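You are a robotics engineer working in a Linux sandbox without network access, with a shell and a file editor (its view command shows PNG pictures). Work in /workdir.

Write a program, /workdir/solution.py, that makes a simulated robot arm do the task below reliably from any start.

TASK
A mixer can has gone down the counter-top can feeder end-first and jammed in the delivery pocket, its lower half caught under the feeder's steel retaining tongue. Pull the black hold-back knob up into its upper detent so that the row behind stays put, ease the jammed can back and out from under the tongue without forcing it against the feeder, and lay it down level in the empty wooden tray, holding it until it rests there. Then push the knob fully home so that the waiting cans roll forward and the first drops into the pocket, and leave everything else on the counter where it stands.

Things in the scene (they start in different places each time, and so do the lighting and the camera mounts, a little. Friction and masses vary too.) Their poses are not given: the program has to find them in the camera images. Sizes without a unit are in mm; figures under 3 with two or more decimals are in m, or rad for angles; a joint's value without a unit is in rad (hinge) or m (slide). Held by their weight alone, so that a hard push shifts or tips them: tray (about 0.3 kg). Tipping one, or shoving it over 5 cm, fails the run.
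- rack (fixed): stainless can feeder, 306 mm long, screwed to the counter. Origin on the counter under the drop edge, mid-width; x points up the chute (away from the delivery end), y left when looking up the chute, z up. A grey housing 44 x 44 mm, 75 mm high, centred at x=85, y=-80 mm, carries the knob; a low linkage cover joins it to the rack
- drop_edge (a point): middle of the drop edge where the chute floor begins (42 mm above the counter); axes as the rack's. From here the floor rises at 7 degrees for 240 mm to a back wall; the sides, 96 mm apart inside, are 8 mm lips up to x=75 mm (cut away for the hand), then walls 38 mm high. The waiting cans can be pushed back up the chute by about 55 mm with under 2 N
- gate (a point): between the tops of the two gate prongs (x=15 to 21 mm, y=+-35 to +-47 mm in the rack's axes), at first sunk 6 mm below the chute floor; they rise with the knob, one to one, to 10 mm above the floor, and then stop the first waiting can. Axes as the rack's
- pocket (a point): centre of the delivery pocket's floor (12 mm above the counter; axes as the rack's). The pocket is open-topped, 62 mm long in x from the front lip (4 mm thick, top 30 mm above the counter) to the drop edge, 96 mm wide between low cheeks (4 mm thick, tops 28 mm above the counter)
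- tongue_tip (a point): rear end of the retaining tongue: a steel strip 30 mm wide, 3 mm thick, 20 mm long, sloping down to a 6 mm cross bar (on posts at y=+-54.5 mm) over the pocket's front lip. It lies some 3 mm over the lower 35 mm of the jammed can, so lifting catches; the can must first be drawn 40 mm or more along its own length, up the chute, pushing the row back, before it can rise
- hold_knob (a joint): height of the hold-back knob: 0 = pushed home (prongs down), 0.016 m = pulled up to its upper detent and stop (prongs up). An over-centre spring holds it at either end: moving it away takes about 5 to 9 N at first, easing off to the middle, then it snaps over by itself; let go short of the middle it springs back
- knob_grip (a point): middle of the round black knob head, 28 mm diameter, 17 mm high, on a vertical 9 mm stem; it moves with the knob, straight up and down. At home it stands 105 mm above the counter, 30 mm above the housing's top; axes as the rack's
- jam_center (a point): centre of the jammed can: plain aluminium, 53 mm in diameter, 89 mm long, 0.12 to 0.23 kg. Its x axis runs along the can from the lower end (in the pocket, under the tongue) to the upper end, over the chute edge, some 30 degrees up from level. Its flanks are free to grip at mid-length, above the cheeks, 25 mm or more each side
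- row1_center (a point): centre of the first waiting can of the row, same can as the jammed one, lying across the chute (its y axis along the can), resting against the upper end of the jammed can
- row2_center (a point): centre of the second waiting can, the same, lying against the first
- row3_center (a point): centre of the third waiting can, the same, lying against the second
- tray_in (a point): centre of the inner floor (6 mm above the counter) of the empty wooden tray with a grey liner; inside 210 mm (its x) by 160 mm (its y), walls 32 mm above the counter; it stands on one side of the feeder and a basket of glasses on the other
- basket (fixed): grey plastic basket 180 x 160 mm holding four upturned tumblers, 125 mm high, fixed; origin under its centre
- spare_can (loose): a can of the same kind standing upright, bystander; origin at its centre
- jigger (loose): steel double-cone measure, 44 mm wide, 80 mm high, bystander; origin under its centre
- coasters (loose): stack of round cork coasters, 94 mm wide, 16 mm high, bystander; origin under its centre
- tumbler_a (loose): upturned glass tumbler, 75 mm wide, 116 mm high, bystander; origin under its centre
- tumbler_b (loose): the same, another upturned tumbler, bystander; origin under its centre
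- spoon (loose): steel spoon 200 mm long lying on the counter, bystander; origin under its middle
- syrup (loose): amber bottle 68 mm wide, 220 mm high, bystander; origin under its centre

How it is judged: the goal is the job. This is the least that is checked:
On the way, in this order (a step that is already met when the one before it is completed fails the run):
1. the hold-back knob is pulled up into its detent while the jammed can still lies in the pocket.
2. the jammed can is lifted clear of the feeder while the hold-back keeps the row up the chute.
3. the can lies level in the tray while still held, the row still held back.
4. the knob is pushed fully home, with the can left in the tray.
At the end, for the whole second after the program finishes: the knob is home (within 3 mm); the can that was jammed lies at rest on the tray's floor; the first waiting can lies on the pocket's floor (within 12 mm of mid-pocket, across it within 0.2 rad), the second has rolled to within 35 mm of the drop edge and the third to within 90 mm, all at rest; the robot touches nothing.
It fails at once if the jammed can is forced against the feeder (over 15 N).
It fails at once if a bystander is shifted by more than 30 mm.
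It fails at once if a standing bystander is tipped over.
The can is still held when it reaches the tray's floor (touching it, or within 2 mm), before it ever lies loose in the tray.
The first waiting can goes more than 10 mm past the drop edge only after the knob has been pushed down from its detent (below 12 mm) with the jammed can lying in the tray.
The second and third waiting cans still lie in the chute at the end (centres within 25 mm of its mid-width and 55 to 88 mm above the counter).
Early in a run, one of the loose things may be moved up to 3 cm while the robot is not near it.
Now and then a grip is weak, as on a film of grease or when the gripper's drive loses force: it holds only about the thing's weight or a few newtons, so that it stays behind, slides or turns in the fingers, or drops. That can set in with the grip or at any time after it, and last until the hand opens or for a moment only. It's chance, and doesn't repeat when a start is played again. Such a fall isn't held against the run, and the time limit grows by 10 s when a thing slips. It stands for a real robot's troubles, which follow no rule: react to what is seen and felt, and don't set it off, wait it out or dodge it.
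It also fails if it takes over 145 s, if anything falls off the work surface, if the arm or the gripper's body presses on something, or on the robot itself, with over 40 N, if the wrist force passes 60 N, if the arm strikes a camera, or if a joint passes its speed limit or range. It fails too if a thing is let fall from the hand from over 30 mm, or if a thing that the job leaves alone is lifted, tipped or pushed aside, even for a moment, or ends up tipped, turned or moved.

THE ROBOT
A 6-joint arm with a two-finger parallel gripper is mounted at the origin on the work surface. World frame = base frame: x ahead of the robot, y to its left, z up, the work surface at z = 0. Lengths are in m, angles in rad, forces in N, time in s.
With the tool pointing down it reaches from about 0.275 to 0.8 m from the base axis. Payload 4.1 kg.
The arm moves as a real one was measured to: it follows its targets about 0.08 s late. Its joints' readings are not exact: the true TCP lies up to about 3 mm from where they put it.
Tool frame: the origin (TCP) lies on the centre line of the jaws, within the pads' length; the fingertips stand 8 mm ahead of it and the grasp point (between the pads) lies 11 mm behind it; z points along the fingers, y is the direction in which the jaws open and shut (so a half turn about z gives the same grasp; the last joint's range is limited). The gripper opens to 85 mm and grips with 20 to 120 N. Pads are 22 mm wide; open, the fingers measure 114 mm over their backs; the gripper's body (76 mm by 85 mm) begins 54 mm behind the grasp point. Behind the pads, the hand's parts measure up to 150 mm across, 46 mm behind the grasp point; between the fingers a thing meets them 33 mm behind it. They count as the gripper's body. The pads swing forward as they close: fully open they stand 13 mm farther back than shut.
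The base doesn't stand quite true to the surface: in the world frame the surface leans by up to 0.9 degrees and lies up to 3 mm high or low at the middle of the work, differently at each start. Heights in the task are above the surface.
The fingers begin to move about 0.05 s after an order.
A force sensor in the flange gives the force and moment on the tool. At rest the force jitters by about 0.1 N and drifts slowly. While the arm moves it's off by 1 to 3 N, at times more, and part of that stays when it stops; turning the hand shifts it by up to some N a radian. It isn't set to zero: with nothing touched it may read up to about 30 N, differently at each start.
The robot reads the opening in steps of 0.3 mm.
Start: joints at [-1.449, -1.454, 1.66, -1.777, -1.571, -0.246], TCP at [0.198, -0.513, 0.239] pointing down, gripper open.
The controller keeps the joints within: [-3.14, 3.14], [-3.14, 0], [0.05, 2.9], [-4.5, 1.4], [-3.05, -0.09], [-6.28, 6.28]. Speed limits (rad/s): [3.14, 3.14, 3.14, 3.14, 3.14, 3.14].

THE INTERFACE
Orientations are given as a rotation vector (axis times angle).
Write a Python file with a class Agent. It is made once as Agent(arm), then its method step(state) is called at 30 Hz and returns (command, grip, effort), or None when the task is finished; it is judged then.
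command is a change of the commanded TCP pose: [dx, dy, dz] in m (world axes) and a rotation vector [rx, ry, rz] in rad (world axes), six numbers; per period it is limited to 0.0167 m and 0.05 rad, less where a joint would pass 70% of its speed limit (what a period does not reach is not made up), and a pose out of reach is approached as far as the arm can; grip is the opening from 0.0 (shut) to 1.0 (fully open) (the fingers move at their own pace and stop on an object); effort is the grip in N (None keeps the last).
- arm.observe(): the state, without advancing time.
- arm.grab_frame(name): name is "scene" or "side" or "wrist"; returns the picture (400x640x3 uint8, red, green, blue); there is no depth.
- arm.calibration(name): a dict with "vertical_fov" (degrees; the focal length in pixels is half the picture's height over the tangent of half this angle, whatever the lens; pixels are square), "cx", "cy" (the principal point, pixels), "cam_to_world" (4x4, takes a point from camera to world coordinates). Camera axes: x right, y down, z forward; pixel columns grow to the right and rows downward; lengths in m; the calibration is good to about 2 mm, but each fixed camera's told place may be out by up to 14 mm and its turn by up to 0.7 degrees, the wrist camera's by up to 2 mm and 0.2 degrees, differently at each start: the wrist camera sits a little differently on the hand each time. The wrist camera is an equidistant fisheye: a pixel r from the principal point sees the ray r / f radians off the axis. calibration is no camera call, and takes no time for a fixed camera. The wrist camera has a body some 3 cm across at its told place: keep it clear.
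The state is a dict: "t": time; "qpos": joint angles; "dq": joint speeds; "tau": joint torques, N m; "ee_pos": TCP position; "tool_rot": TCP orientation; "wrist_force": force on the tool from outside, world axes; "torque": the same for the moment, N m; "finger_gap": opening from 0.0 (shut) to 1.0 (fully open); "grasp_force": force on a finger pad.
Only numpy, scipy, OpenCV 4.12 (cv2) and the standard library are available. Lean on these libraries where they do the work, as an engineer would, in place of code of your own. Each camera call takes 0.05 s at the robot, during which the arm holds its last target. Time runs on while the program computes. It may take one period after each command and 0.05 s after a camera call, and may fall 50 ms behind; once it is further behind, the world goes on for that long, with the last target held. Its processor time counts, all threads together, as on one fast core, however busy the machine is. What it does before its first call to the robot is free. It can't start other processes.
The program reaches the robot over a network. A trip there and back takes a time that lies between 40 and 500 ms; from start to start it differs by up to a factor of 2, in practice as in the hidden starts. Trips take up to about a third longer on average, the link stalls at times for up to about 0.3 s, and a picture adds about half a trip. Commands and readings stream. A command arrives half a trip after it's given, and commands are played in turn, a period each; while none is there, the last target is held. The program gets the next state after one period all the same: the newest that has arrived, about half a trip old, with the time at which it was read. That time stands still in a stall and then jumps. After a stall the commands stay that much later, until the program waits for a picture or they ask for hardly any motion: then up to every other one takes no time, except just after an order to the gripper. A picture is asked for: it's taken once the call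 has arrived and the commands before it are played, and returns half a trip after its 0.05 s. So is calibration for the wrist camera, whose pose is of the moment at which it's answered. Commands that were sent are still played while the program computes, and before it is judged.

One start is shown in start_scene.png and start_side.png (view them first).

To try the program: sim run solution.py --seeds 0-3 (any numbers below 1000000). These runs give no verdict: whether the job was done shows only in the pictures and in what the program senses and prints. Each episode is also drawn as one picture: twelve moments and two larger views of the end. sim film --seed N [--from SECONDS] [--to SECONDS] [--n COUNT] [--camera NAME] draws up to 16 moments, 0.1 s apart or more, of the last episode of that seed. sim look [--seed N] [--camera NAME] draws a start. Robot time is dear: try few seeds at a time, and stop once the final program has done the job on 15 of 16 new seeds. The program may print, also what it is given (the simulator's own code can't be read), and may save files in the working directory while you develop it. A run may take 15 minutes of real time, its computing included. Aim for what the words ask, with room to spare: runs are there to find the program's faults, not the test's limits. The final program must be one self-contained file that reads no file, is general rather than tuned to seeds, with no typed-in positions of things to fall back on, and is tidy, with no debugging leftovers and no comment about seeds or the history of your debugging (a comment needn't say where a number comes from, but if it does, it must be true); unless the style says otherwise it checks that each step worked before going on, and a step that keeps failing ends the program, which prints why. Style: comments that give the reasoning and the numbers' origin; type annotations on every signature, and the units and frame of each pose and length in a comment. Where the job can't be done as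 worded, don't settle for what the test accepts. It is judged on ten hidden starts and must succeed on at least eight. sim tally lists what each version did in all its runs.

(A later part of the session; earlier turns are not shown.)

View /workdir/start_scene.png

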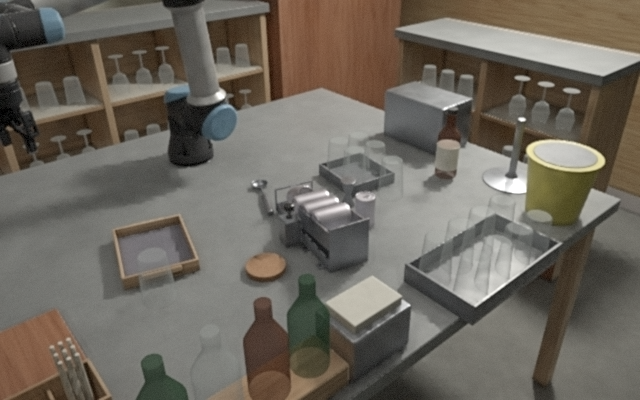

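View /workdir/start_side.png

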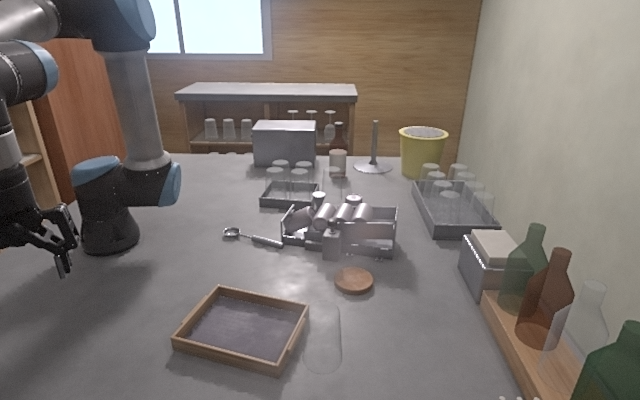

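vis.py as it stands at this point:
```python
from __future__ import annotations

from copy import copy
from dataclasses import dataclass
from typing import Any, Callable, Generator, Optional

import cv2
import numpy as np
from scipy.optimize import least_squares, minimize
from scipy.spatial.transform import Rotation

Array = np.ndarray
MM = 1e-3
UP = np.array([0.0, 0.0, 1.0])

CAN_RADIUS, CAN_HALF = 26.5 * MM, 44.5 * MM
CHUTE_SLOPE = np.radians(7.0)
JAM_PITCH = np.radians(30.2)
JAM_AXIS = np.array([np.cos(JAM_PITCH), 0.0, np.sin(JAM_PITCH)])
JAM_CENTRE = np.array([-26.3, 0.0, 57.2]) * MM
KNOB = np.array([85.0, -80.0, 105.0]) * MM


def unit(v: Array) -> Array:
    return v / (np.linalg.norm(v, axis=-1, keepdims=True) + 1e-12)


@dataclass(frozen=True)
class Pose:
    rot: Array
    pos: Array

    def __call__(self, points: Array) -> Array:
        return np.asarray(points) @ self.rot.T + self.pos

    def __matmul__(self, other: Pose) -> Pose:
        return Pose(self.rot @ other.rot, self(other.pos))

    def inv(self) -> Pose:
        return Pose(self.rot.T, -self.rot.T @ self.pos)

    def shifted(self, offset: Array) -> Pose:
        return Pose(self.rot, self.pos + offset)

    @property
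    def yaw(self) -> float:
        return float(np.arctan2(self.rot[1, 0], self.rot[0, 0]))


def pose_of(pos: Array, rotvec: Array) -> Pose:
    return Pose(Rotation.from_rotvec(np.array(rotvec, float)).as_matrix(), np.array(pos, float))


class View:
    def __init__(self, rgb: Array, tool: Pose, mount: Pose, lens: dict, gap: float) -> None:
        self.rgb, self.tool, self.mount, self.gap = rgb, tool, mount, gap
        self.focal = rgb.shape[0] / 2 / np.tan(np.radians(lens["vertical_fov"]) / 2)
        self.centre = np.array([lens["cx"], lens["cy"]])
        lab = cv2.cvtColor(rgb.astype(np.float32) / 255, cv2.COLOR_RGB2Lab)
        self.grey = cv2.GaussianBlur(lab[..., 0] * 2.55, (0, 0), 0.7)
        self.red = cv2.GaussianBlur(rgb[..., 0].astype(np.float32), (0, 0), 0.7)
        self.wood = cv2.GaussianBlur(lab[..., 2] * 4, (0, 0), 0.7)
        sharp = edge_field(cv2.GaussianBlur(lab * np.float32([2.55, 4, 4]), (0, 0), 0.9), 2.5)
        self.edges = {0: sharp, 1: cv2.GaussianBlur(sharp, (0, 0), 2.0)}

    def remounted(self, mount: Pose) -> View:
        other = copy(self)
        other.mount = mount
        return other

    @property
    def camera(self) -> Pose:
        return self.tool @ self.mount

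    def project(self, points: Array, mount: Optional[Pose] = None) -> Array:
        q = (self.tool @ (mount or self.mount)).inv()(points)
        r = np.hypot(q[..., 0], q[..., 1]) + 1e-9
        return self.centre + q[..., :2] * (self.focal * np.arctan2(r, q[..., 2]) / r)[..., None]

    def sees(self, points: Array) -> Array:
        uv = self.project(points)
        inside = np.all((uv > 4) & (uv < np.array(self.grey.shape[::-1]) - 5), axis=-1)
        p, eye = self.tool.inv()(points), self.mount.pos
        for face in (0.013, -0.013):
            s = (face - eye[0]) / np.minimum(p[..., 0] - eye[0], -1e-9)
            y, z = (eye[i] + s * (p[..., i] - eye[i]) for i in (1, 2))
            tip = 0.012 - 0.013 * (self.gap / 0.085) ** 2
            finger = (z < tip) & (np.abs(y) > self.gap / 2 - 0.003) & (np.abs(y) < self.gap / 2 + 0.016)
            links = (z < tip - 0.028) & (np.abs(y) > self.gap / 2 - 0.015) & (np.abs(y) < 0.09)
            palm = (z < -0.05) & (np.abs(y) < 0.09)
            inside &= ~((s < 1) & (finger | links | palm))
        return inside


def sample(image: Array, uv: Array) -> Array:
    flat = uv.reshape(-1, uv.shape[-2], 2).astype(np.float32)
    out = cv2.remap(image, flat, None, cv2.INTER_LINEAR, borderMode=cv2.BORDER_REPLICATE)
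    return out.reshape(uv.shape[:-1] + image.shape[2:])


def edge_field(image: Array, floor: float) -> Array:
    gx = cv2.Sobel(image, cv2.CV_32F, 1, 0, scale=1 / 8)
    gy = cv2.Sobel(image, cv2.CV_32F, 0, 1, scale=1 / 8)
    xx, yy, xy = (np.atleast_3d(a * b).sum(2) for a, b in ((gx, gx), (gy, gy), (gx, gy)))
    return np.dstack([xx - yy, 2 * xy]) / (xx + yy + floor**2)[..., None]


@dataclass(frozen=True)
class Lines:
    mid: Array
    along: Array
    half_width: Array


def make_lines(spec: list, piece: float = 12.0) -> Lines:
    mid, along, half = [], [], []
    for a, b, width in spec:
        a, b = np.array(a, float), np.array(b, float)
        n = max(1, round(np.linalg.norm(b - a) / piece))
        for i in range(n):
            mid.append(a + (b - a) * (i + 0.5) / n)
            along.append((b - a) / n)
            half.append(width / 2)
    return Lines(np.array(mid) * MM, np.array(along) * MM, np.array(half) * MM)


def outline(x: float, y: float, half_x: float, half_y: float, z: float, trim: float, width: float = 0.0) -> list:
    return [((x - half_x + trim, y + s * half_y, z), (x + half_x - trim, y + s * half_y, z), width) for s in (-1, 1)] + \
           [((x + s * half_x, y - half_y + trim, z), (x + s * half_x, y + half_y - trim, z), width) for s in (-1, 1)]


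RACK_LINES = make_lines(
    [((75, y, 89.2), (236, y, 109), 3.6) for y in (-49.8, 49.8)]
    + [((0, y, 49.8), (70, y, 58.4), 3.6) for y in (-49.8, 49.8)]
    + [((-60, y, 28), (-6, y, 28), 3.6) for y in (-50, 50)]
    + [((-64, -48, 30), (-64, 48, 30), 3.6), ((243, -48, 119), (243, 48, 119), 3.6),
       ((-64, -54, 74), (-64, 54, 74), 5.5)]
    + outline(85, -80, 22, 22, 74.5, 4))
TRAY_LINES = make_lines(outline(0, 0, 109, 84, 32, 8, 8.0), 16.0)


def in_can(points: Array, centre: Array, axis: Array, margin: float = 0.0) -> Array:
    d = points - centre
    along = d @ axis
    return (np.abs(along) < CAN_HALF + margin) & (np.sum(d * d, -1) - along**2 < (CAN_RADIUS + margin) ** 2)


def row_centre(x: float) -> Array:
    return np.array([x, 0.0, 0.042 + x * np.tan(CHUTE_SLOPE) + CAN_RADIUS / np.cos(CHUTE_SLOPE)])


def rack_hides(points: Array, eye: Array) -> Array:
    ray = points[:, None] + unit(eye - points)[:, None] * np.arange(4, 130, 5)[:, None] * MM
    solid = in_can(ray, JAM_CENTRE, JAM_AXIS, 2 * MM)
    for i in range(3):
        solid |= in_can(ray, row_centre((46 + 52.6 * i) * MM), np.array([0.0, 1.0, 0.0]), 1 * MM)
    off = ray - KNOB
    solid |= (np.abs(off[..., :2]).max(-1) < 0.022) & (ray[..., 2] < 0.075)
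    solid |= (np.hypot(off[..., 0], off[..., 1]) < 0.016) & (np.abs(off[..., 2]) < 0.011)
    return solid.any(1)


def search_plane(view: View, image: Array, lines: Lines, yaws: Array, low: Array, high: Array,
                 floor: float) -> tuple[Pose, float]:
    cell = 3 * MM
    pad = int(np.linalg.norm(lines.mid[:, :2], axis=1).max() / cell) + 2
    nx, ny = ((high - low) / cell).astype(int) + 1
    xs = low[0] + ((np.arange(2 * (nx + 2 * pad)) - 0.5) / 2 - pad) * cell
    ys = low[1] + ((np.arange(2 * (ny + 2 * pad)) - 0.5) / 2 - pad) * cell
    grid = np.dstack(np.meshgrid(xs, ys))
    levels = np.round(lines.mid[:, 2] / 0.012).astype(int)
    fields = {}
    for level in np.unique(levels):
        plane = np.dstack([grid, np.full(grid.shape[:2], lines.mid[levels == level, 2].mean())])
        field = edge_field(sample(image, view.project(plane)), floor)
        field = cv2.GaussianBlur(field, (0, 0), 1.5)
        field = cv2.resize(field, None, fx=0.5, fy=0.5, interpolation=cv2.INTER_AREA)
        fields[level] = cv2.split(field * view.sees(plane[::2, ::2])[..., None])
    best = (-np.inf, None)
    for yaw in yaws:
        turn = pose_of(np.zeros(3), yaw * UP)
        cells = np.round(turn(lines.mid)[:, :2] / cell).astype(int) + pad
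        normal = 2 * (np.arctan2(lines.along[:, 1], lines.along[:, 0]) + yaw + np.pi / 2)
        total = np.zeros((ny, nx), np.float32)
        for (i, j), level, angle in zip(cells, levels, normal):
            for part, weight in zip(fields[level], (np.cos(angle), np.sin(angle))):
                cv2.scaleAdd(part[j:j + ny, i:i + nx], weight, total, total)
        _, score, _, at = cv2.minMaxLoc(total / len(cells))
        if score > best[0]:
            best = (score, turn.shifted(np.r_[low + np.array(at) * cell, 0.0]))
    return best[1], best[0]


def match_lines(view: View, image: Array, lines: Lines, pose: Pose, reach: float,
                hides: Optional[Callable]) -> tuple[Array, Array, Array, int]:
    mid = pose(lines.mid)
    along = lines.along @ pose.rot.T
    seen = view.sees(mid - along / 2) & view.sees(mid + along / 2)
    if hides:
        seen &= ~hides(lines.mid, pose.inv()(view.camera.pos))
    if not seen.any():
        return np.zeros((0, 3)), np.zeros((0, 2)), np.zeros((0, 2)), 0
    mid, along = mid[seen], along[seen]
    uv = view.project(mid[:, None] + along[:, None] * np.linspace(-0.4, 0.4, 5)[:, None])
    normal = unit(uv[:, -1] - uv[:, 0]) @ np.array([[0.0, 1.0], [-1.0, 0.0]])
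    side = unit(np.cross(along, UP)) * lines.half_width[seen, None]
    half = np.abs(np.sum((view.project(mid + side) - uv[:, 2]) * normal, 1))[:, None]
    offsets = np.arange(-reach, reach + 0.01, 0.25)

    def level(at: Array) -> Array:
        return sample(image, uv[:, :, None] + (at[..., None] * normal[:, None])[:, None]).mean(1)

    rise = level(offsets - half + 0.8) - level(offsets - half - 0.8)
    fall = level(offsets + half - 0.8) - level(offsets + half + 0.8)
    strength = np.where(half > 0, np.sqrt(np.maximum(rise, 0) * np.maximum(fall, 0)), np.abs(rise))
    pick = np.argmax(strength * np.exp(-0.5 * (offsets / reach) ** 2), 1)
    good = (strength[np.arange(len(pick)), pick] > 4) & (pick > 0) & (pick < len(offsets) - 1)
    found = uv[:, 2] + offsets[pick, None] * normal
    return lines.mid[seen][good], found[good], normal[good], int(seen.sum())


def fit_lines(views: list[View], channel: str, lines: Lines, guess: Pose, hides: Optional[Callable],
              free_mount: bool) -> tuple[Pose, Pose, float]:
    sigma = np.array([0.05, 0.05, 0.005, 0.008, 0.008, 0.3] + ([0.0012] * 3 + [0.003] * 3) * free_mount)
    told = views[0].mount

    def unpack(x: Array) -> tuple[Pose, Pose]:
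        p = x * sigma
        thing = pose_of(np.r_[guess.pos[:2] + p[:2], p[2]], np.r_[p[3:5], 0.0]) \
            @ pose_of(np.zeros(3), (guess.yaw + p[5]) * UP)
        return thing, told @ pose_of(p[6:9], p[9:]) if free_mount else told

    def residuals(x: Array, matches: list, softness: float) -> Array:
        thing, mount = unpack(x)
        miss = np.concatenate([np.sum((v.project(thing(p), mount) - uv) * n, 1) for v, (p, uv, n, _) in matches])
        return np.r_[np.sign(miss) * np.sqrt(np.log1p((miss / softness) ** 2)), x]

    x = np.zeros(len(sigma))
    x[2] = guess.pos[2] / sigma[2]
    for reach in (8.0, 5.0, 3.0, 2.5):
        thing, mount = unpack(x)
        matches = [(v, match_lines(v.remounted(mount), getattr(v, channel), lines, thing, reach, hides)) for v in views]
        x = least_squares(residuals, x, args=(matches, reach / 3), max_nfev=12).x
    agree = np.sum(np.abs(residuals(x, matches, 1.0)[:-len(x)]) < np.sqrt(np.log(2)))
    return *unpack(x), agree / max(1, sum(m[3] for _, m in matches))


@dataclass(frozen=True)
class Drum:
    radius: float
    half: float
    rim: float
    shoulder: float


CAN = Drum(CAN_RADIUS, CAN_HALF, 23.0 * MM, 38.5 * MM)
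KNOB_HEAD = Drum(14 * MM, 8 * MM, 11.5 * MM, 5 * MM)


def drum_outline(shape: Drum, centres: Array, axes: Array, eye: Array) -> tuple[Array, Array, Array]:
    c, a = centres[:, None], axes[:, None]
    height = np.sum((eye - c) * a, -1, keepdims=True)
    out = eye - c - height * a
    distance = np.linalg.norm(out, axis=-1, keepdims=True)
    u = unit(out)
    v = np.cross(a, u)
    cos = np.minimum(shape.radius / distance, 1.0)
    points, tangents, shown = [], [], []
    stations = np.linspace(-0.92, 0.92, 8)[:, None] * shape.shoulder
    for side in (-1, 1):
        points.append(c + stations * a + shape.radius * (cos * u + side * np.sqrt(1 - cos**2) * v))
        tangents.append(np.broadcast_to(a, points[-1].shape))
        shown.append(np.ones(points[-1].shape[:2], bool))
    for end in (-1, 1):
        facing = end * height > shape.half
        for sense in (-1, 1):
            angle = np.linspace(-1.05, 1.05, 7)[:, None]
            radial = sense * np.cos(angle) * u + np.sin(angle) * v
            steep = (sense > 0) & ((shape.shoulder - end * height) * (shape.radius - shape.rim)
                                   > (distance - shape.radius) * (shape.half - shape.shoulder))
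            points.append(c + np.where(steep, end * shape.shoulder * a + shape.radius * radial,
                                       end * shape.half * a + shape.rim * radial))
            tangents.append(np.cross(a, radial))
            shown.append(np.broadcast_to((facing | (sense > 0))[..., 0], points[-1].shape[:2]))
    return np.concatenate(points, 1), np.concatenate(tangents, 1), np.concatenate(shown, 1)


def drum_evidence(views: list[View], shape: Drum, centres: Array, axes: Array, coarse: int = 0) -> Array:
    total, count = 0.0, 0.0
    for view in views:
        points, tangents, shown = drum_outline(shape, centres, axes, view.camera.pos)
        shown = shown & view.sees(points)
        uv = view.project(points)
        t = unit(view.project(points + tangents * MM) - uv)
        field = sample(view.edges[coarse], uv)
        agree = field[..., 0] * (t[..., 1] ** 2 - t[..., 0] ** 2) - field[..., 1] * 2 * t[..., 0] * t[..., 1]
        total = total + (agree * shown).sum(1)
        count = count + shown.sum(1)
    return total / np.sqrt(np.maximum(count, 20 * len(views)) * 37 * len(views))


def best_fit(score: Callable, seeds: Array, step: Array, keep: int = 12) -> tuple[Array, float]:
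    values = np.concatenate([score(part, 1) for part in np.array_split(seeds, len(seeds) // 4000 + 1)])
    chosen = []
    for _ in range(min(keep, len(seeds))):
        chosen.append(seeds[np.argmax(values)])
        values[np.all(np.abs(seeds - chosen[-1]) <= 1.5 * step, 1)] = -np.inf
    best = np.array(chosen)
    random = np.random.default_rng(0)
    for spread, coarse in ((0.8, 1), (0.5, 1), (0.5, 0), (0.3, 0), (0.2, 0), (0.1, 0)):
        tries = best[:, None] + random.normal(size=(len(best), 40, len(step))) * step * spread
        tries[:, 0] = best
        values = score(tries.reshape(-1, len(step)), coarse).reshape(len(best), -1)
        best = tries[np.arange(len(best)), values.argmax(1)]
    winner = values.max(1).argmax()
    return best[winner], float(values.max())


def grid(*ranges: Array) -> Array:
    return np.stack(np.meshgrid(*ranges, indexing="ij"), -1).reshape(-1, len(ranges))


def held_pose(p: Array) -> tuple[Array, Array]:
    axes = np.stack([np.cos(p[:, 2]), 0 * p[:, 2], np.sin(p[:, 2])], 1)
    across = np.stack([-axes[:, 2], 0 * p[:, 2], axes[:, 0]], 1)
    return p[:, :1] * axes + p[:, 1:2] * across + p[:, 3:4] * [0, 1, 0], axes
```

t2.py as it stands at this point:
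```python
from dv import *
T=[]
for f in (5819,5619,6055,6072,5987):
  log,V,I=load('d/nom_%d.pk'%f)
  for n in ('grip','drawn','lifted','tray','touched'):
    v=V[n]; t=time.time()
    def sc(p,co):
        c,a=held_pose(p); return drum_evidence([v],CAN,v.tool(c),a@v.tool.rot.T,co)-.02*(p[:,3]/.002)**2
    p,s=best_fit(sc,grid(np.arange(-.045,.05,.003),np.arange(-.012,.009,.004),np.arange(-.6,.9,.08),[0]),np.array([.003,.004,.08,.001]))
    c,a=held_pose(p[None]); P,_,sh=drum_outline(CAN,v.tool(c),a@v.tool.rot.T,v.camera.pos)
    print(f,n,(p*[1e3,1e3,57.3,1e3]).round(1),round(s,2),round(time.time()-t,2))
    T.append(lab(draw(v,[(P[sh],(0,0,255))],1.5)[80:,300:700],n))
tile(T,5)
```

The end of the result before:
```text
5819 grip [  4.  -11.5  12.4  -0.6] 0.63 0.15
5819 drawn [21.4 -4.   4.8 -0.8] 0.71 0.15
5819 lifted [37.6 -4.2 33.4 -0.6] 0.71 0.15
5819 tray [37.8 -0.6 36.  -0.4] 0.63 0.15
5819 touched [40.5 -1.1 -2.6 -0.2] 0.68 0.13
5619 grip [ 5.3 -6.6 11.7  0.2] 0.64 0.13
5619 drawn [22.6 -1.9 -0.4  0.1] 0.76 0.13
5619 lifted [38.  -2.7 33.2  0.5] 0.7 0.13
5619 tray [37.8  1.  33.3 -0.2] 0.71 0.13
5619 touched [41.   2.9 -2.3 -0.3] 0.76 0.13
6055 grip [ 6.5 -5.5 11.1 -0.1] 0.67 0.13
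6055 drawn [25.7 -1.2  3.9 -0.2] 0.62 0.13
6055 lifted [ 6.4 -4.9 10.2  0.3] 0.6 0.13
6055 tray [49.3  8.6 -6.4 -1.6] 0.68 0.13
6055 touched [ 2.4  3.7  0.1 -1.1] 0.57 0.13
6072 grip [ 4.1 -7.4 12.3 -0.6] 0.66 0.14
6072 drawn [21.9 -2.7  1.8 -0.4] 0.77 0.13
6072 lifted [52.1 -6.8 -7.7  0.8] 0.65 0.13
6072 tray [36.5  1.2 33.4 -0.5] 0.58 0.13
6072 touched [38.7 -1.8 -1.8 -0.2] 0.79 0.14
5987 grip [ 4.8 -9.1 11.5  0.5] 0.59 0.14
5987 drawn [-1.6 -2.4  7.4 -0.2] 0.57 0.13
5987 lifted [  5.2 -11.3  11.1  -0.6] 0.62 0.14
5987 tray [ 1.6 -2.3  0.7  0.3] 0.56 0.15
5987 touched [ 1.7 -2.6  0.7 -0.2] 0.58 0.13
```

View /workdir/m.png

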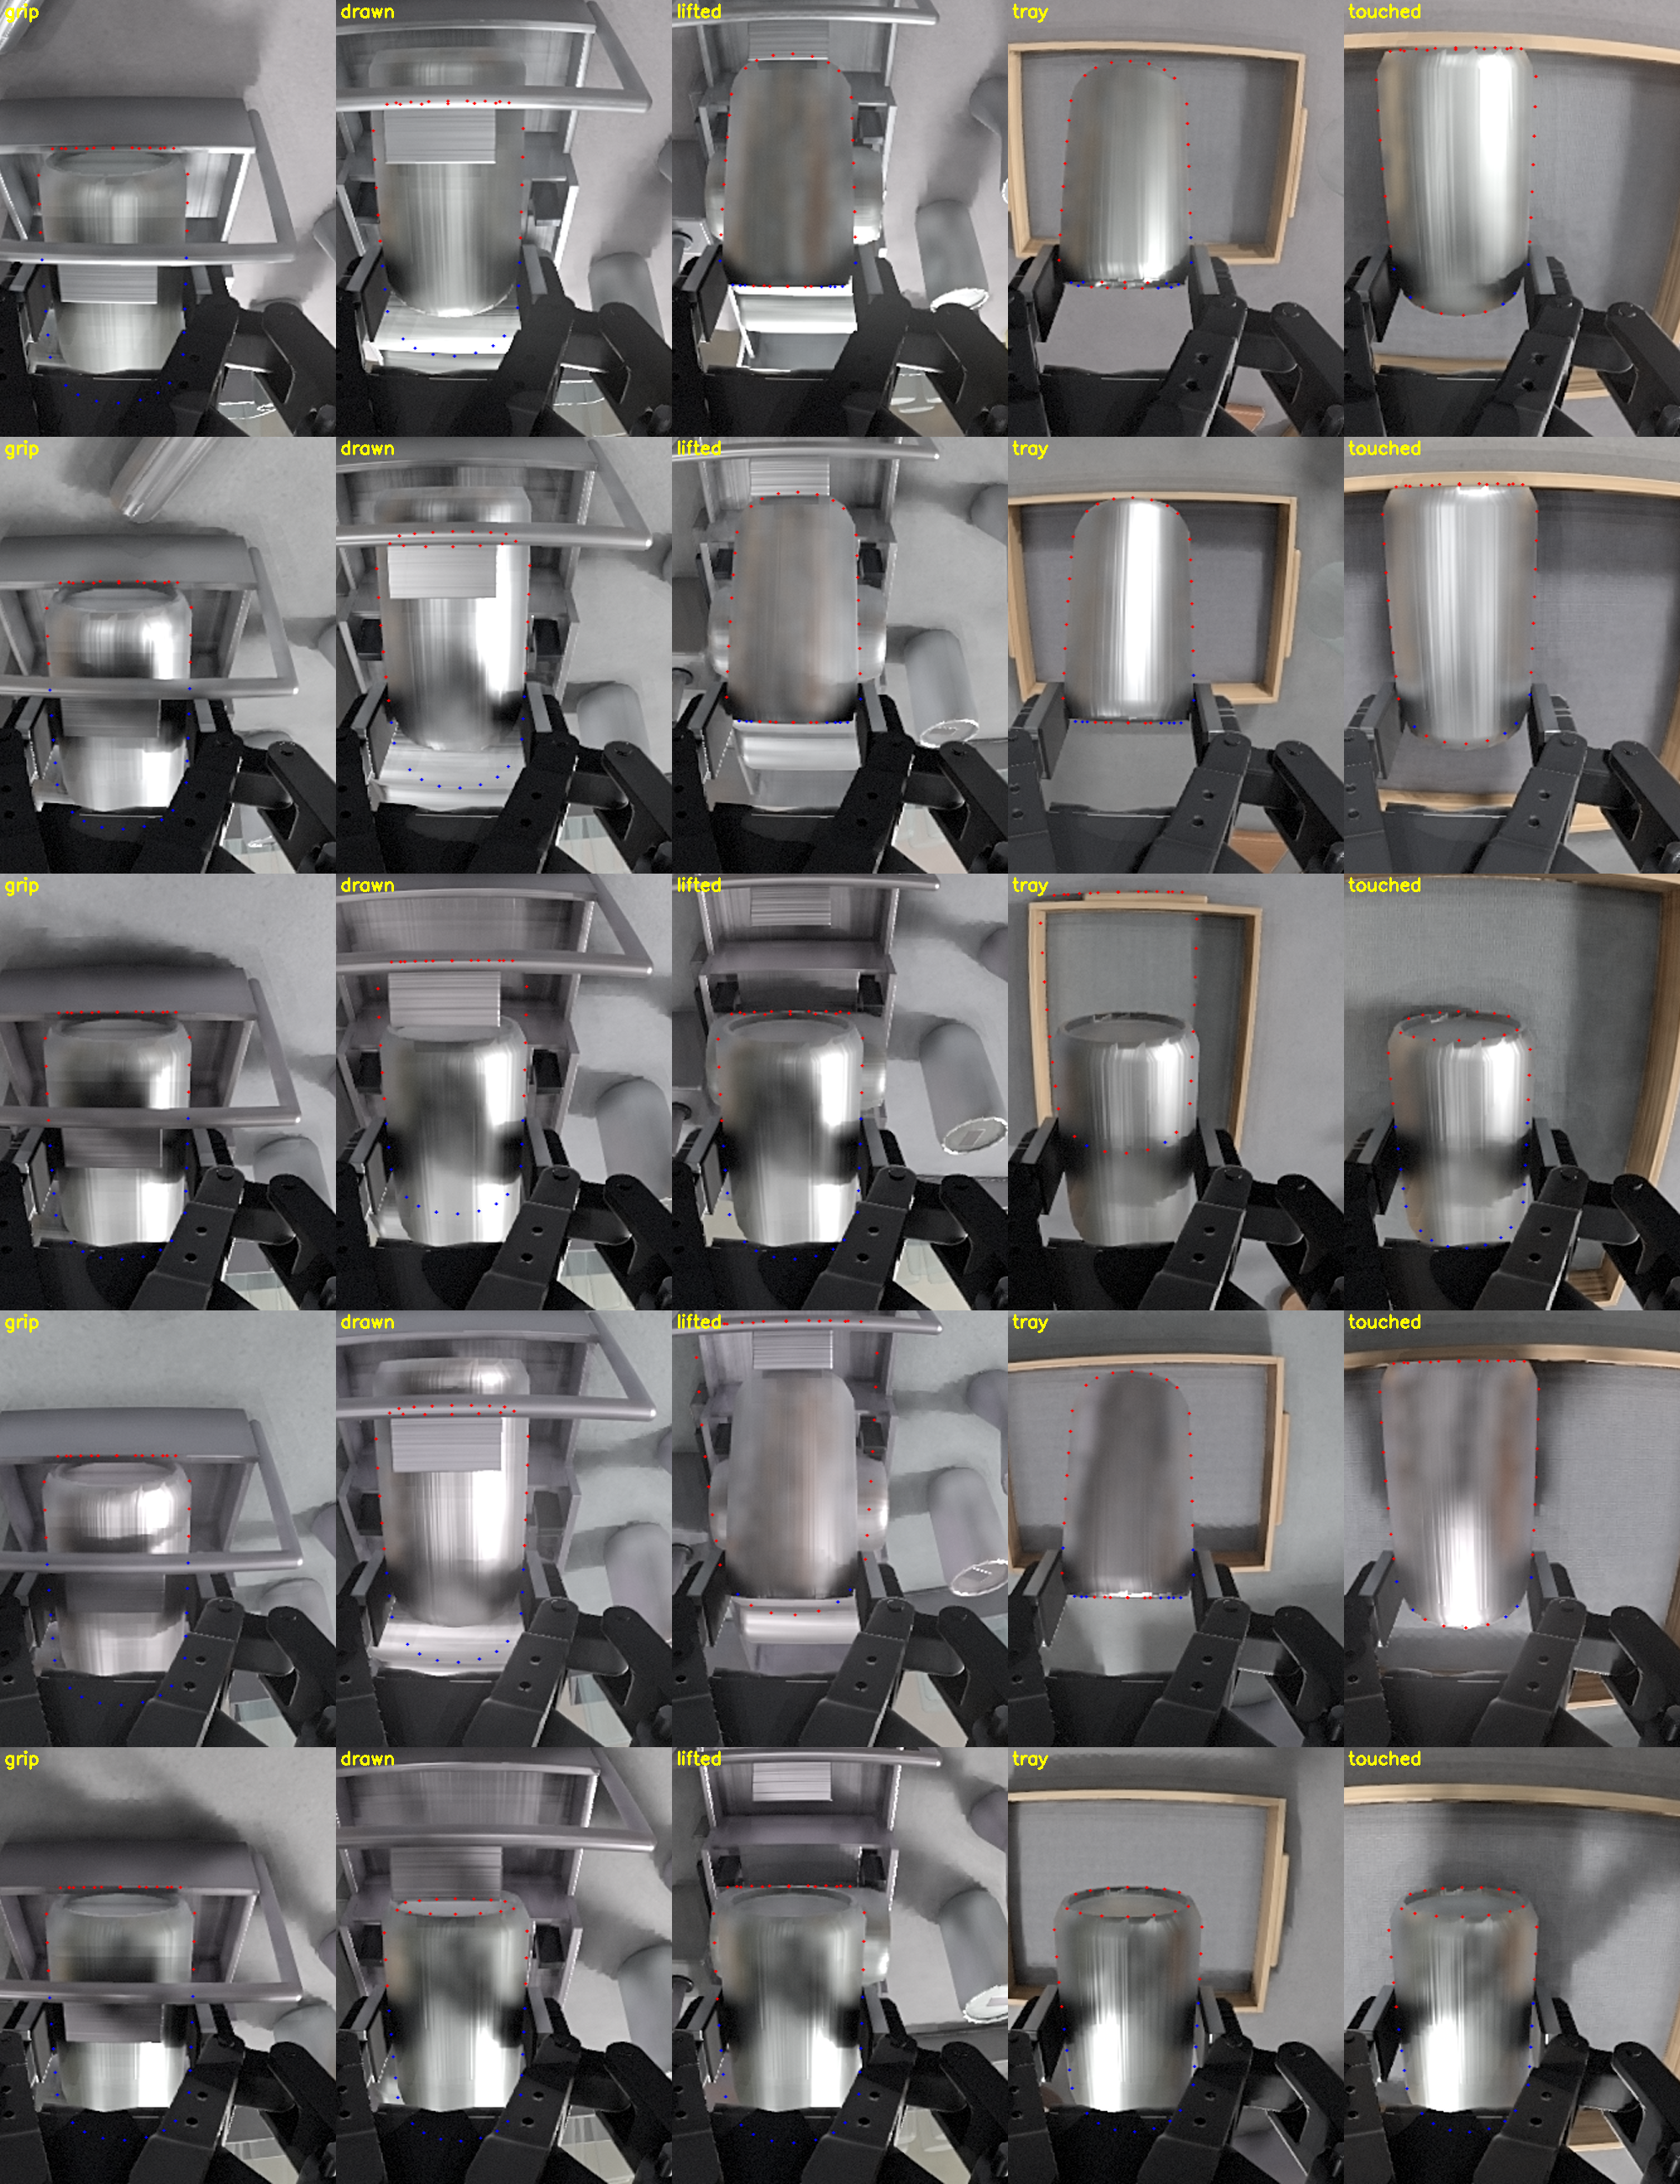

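```bash
cd /workdir; python3 - <<'E'
s=open('vis.py').read()
i=s.index("        for face in (0.013, -0.013):"); j=s.index("def sample")
s=s[:i]+'''        tip = 0.012 - 0.013 * (self.gap / 0.085) ** 2
        for face in (0.013, -0.013):
            s = (face - eye[0]) / np.minimum(p[..., 0] - eye[0], -1e-9)
            y, z = np.abs(eye[1] + s * (p[..., 1] - eye[1])), eye[2] + s * (p[..., 2] - eye[2])
            hidden = (z < tip) & (y > self.gap / 2 + 0.0005) & (y < self.gap / 2 + 0.016)
            if face > 0:
                inner = np.interp(z, [-0.07, tip - 0.032], [0.010, self.gap / 2 - 0.004])
                hidden |= ((z < tip - 0.028) & (y > inner) | (z < -0.066)) & (y < 0.09)
            inside &= ~(hidden & (s < 1))
        return inside

    def ignore(self, points: Array, radius: float) -> None:
        ranges = np.linalg.norm(points - self.camera.pos, axis=1)
        for uv, size in zip(self.project(points), self.focal * radius / ranges):
            cv2.circle(self.usable, tuple(int(round(x)) for x in uv), int(size + 2.5), 0.0, -1)


'''+s[j:]
s=s.replace("        self.edges = {","        self.usable = np.ones_like(self.grey)\n        self.edges = {")
i=s.index("def drum_outline"); j=s.index("def best_fit")
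s=s[:i]+'''def drum_outline(shape: Drum, centres: Array, axes: Array, eye: Array) -> tuple[Array, Array, Array]:
    c, a = centres[:, None], axes[:, None]
    height = np.sum((eye - c) * a, -1, keepdims=True)
    out = eye - c - height * a
    distance = np.linalg.norm(out, axis=-1, keepdims=True)
    u = unit(out)
    v = np.cross(a, u)
    graze = np.arccos(np.minimum(shape.radius / distance, 1.0))
    parts = []

    def add(point: Array, tangent: Array, weight: Any) -> None:
        parts.append((point, np.broadcast_to(tangent, point.shape), np.broadcast_to(weight, point.shape[:2] + (1,))))

    stations = np.linspace(-0.94, 0.94, 9)[:, None] * shape.shoulder
    for share in (-1, 1):
        add(c + stations * a + shape.radius * (np.cos(graze) * u + share * np.sin(graze) * v), a, 1.0)
    if shape.streaks:
        for share in (-0.55, -0.2, 0.2, 0.55):
            add(c + stations * a + shape.radius * (np.cos(share * graze) * u + np.sin(share * graze) * v), a, shape.streaks)
    neck, taper = shape.half - shape.shoulder, shape.radius - shape.rim
    angle = np.linspace(-1.1, 1.1, 7)[:, None]
    for end in (-1, 1):
        slant = (end * height - shape.half) / distance
        for sense in (-1, 1):
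            radial = sense * np.cos(angle) * u + np.sin(angle) * v
            point = np.where((sense > 0) & (slant < -neck / taper), end * shape.shoulder * a + shape.radius * radial,
                             end * shape.half * a + shape.rim * radial)
            weight = np.clip(slant / 0.2, 0, 1) if sense < 0 else 1.0
            add(c + point, np.cross(a, radial), weight)
        for share in (-1, 1):
            turn = np.arccos(np.clip(shape.radius / distance - slant * taper / neck, -1, 1))
            radial = np.cos(turn) * u + share * np.sin(turn) * v
            add(c + end * (shape.half - neck / 2) * a + (shape.radius - taper / 2) * radial,
                unit(end * neck * a - taper * radial), 1.5)
    points, tangents, weights = (np.concatenate(x, 1) for x in zip(*parts))
    return points, tangents, weights[..., 0]


def drum_evidence(views: list[View], shape: Drum, centres: Array, axes: Array, coarse: int = 0) -> Array:
    total, seen, whole = 0.0, 0.0, 0.0
    for view in views:
        points, tangents, weights = drum_outline(shape, centres, axes, view.camera.pos)
        uv = view.project(points)
        shown = weights * view.sees(points) * sample(view.usable, uv)
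        t = unit(view.project(points + tangents * MM) - uv)
        field = sample(view.edges[coarse], uv)
        agree = field[..., 0] * (t[..., 1] ** 2 - t[..., 0] ** 2) - field[..., 1] * 2 * t[..., 0] * t[..., 1]
        total, seen, whole = total + (agree * shown).sum(1), seen + shown.sum(1), whole + weights.sum(1)
    return total / (0.75 * seen + 0.25 * whole)


def span(a, b, n):
    return np.linspace(a, b, n) * MM


FRONT_WORK = np.vstack([span((-64, -57, 74), (-64, 57, 74), 60), span((-64, -50, 29), (-64, 50, 29), 50)]
                       + [span((-64, y, 74), (-49.5, y, 80), 8) for y in range(-12, 13, 4)])


'''+s[j:]
s=s.replace("    shoulder: float\n","    shoulder: float\n    streaks: float\n").replace("23.0 * MM, 38.5 * MM)","22.5 * MM, 38.0 * MM, 0.4)").replace("11.5 * MM, 5 * MM)","11.5 * MM, 5 * MM, 0.0)")
open('vis.py','w').write(s)
s=open('t2.py').read()
s=s.replace("t=time.time()\n","t=time.time()\n    if n in('grip','drawn'): v.ignore(I['rack'](FRONT_WORK),.003)\n").replace("P[sh]","P[sh>.5]")
open('t2.py','w').write(s)
E
python3 t2.py
```

View /workdir/m.png

```text
5819 grip [ 2.9 -2.  -0.1 -0.9] 0.49 0.44
5819 drawn [40.6 -3.9 -1.1  0.3] 0.52 0.35
5819 lifted [39.1  5.3 25.1 -0.7] 0.6 0.32
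5819 tray [39.   2.3 33.7 -0.7] 0.57 0.3
5819 touched [40.1 -4.   2.2 -0.7] 0.67 0.31
5619 grip [ 4.1  0.9 -3.2  0.1] 0.45 0.33
5619 drawn [27.3 -5.3  4.6 -0.1] 0.53 0.36
5619 lifted [38.6  1.1 28.7  0.3] 0.59 0.27
5619 tray [38.8  6.3 29.5 -0.3] 0.69 0.27
5619 touched [39.6 -1.8  1.2  0.1] 0.62 0.24
6055 grip [ 3.6 -3.4  0.1  0.2] 0.49 0.24
6055 drawn [ 3.7 -1.9 -0.4  0.4] 0.5 0.23
6055 lifted [ 3.6  0.4 -0.8  0.1] 0.5 0.24
6055 tray [ 3.8 -4.  -0.2  0. ] 0.64 0.42
6055 touched [ 3.3 -0.8 -0.2 -0.2] 0.51 0.32
6072 grip [ 2.7 -4.9 -1.1 -0.3] 0.45 0.23
6072 drawn [38.7 -3.3  0.4 -0.4] 0.62 0.24
6072 lifted [36.6  0.1 29.4 -0.4] 0.56 0.28
6072 tray [36.3  0.3 33.4 -0.3] 0.54 0.31
6072 touched [38.3 -3.7  1.2 -0.3] 0.64 0.29
5987 grip [ 2.5 -3.4 -0.4  0.1] 0.47 0.43
5987 drawn [ 1.3 -5.2  2.2  1.1] 0.45 0.44
5987 lifted [  3.  -14.   15.6  -1.2] 0.46 0.64
5987 tray [-1.4 10.6 -1.7  1.5] 0.53 0.28
5987 touched [ 1.8 -2.5  0.3 -0.2] 0.56 0.29
```

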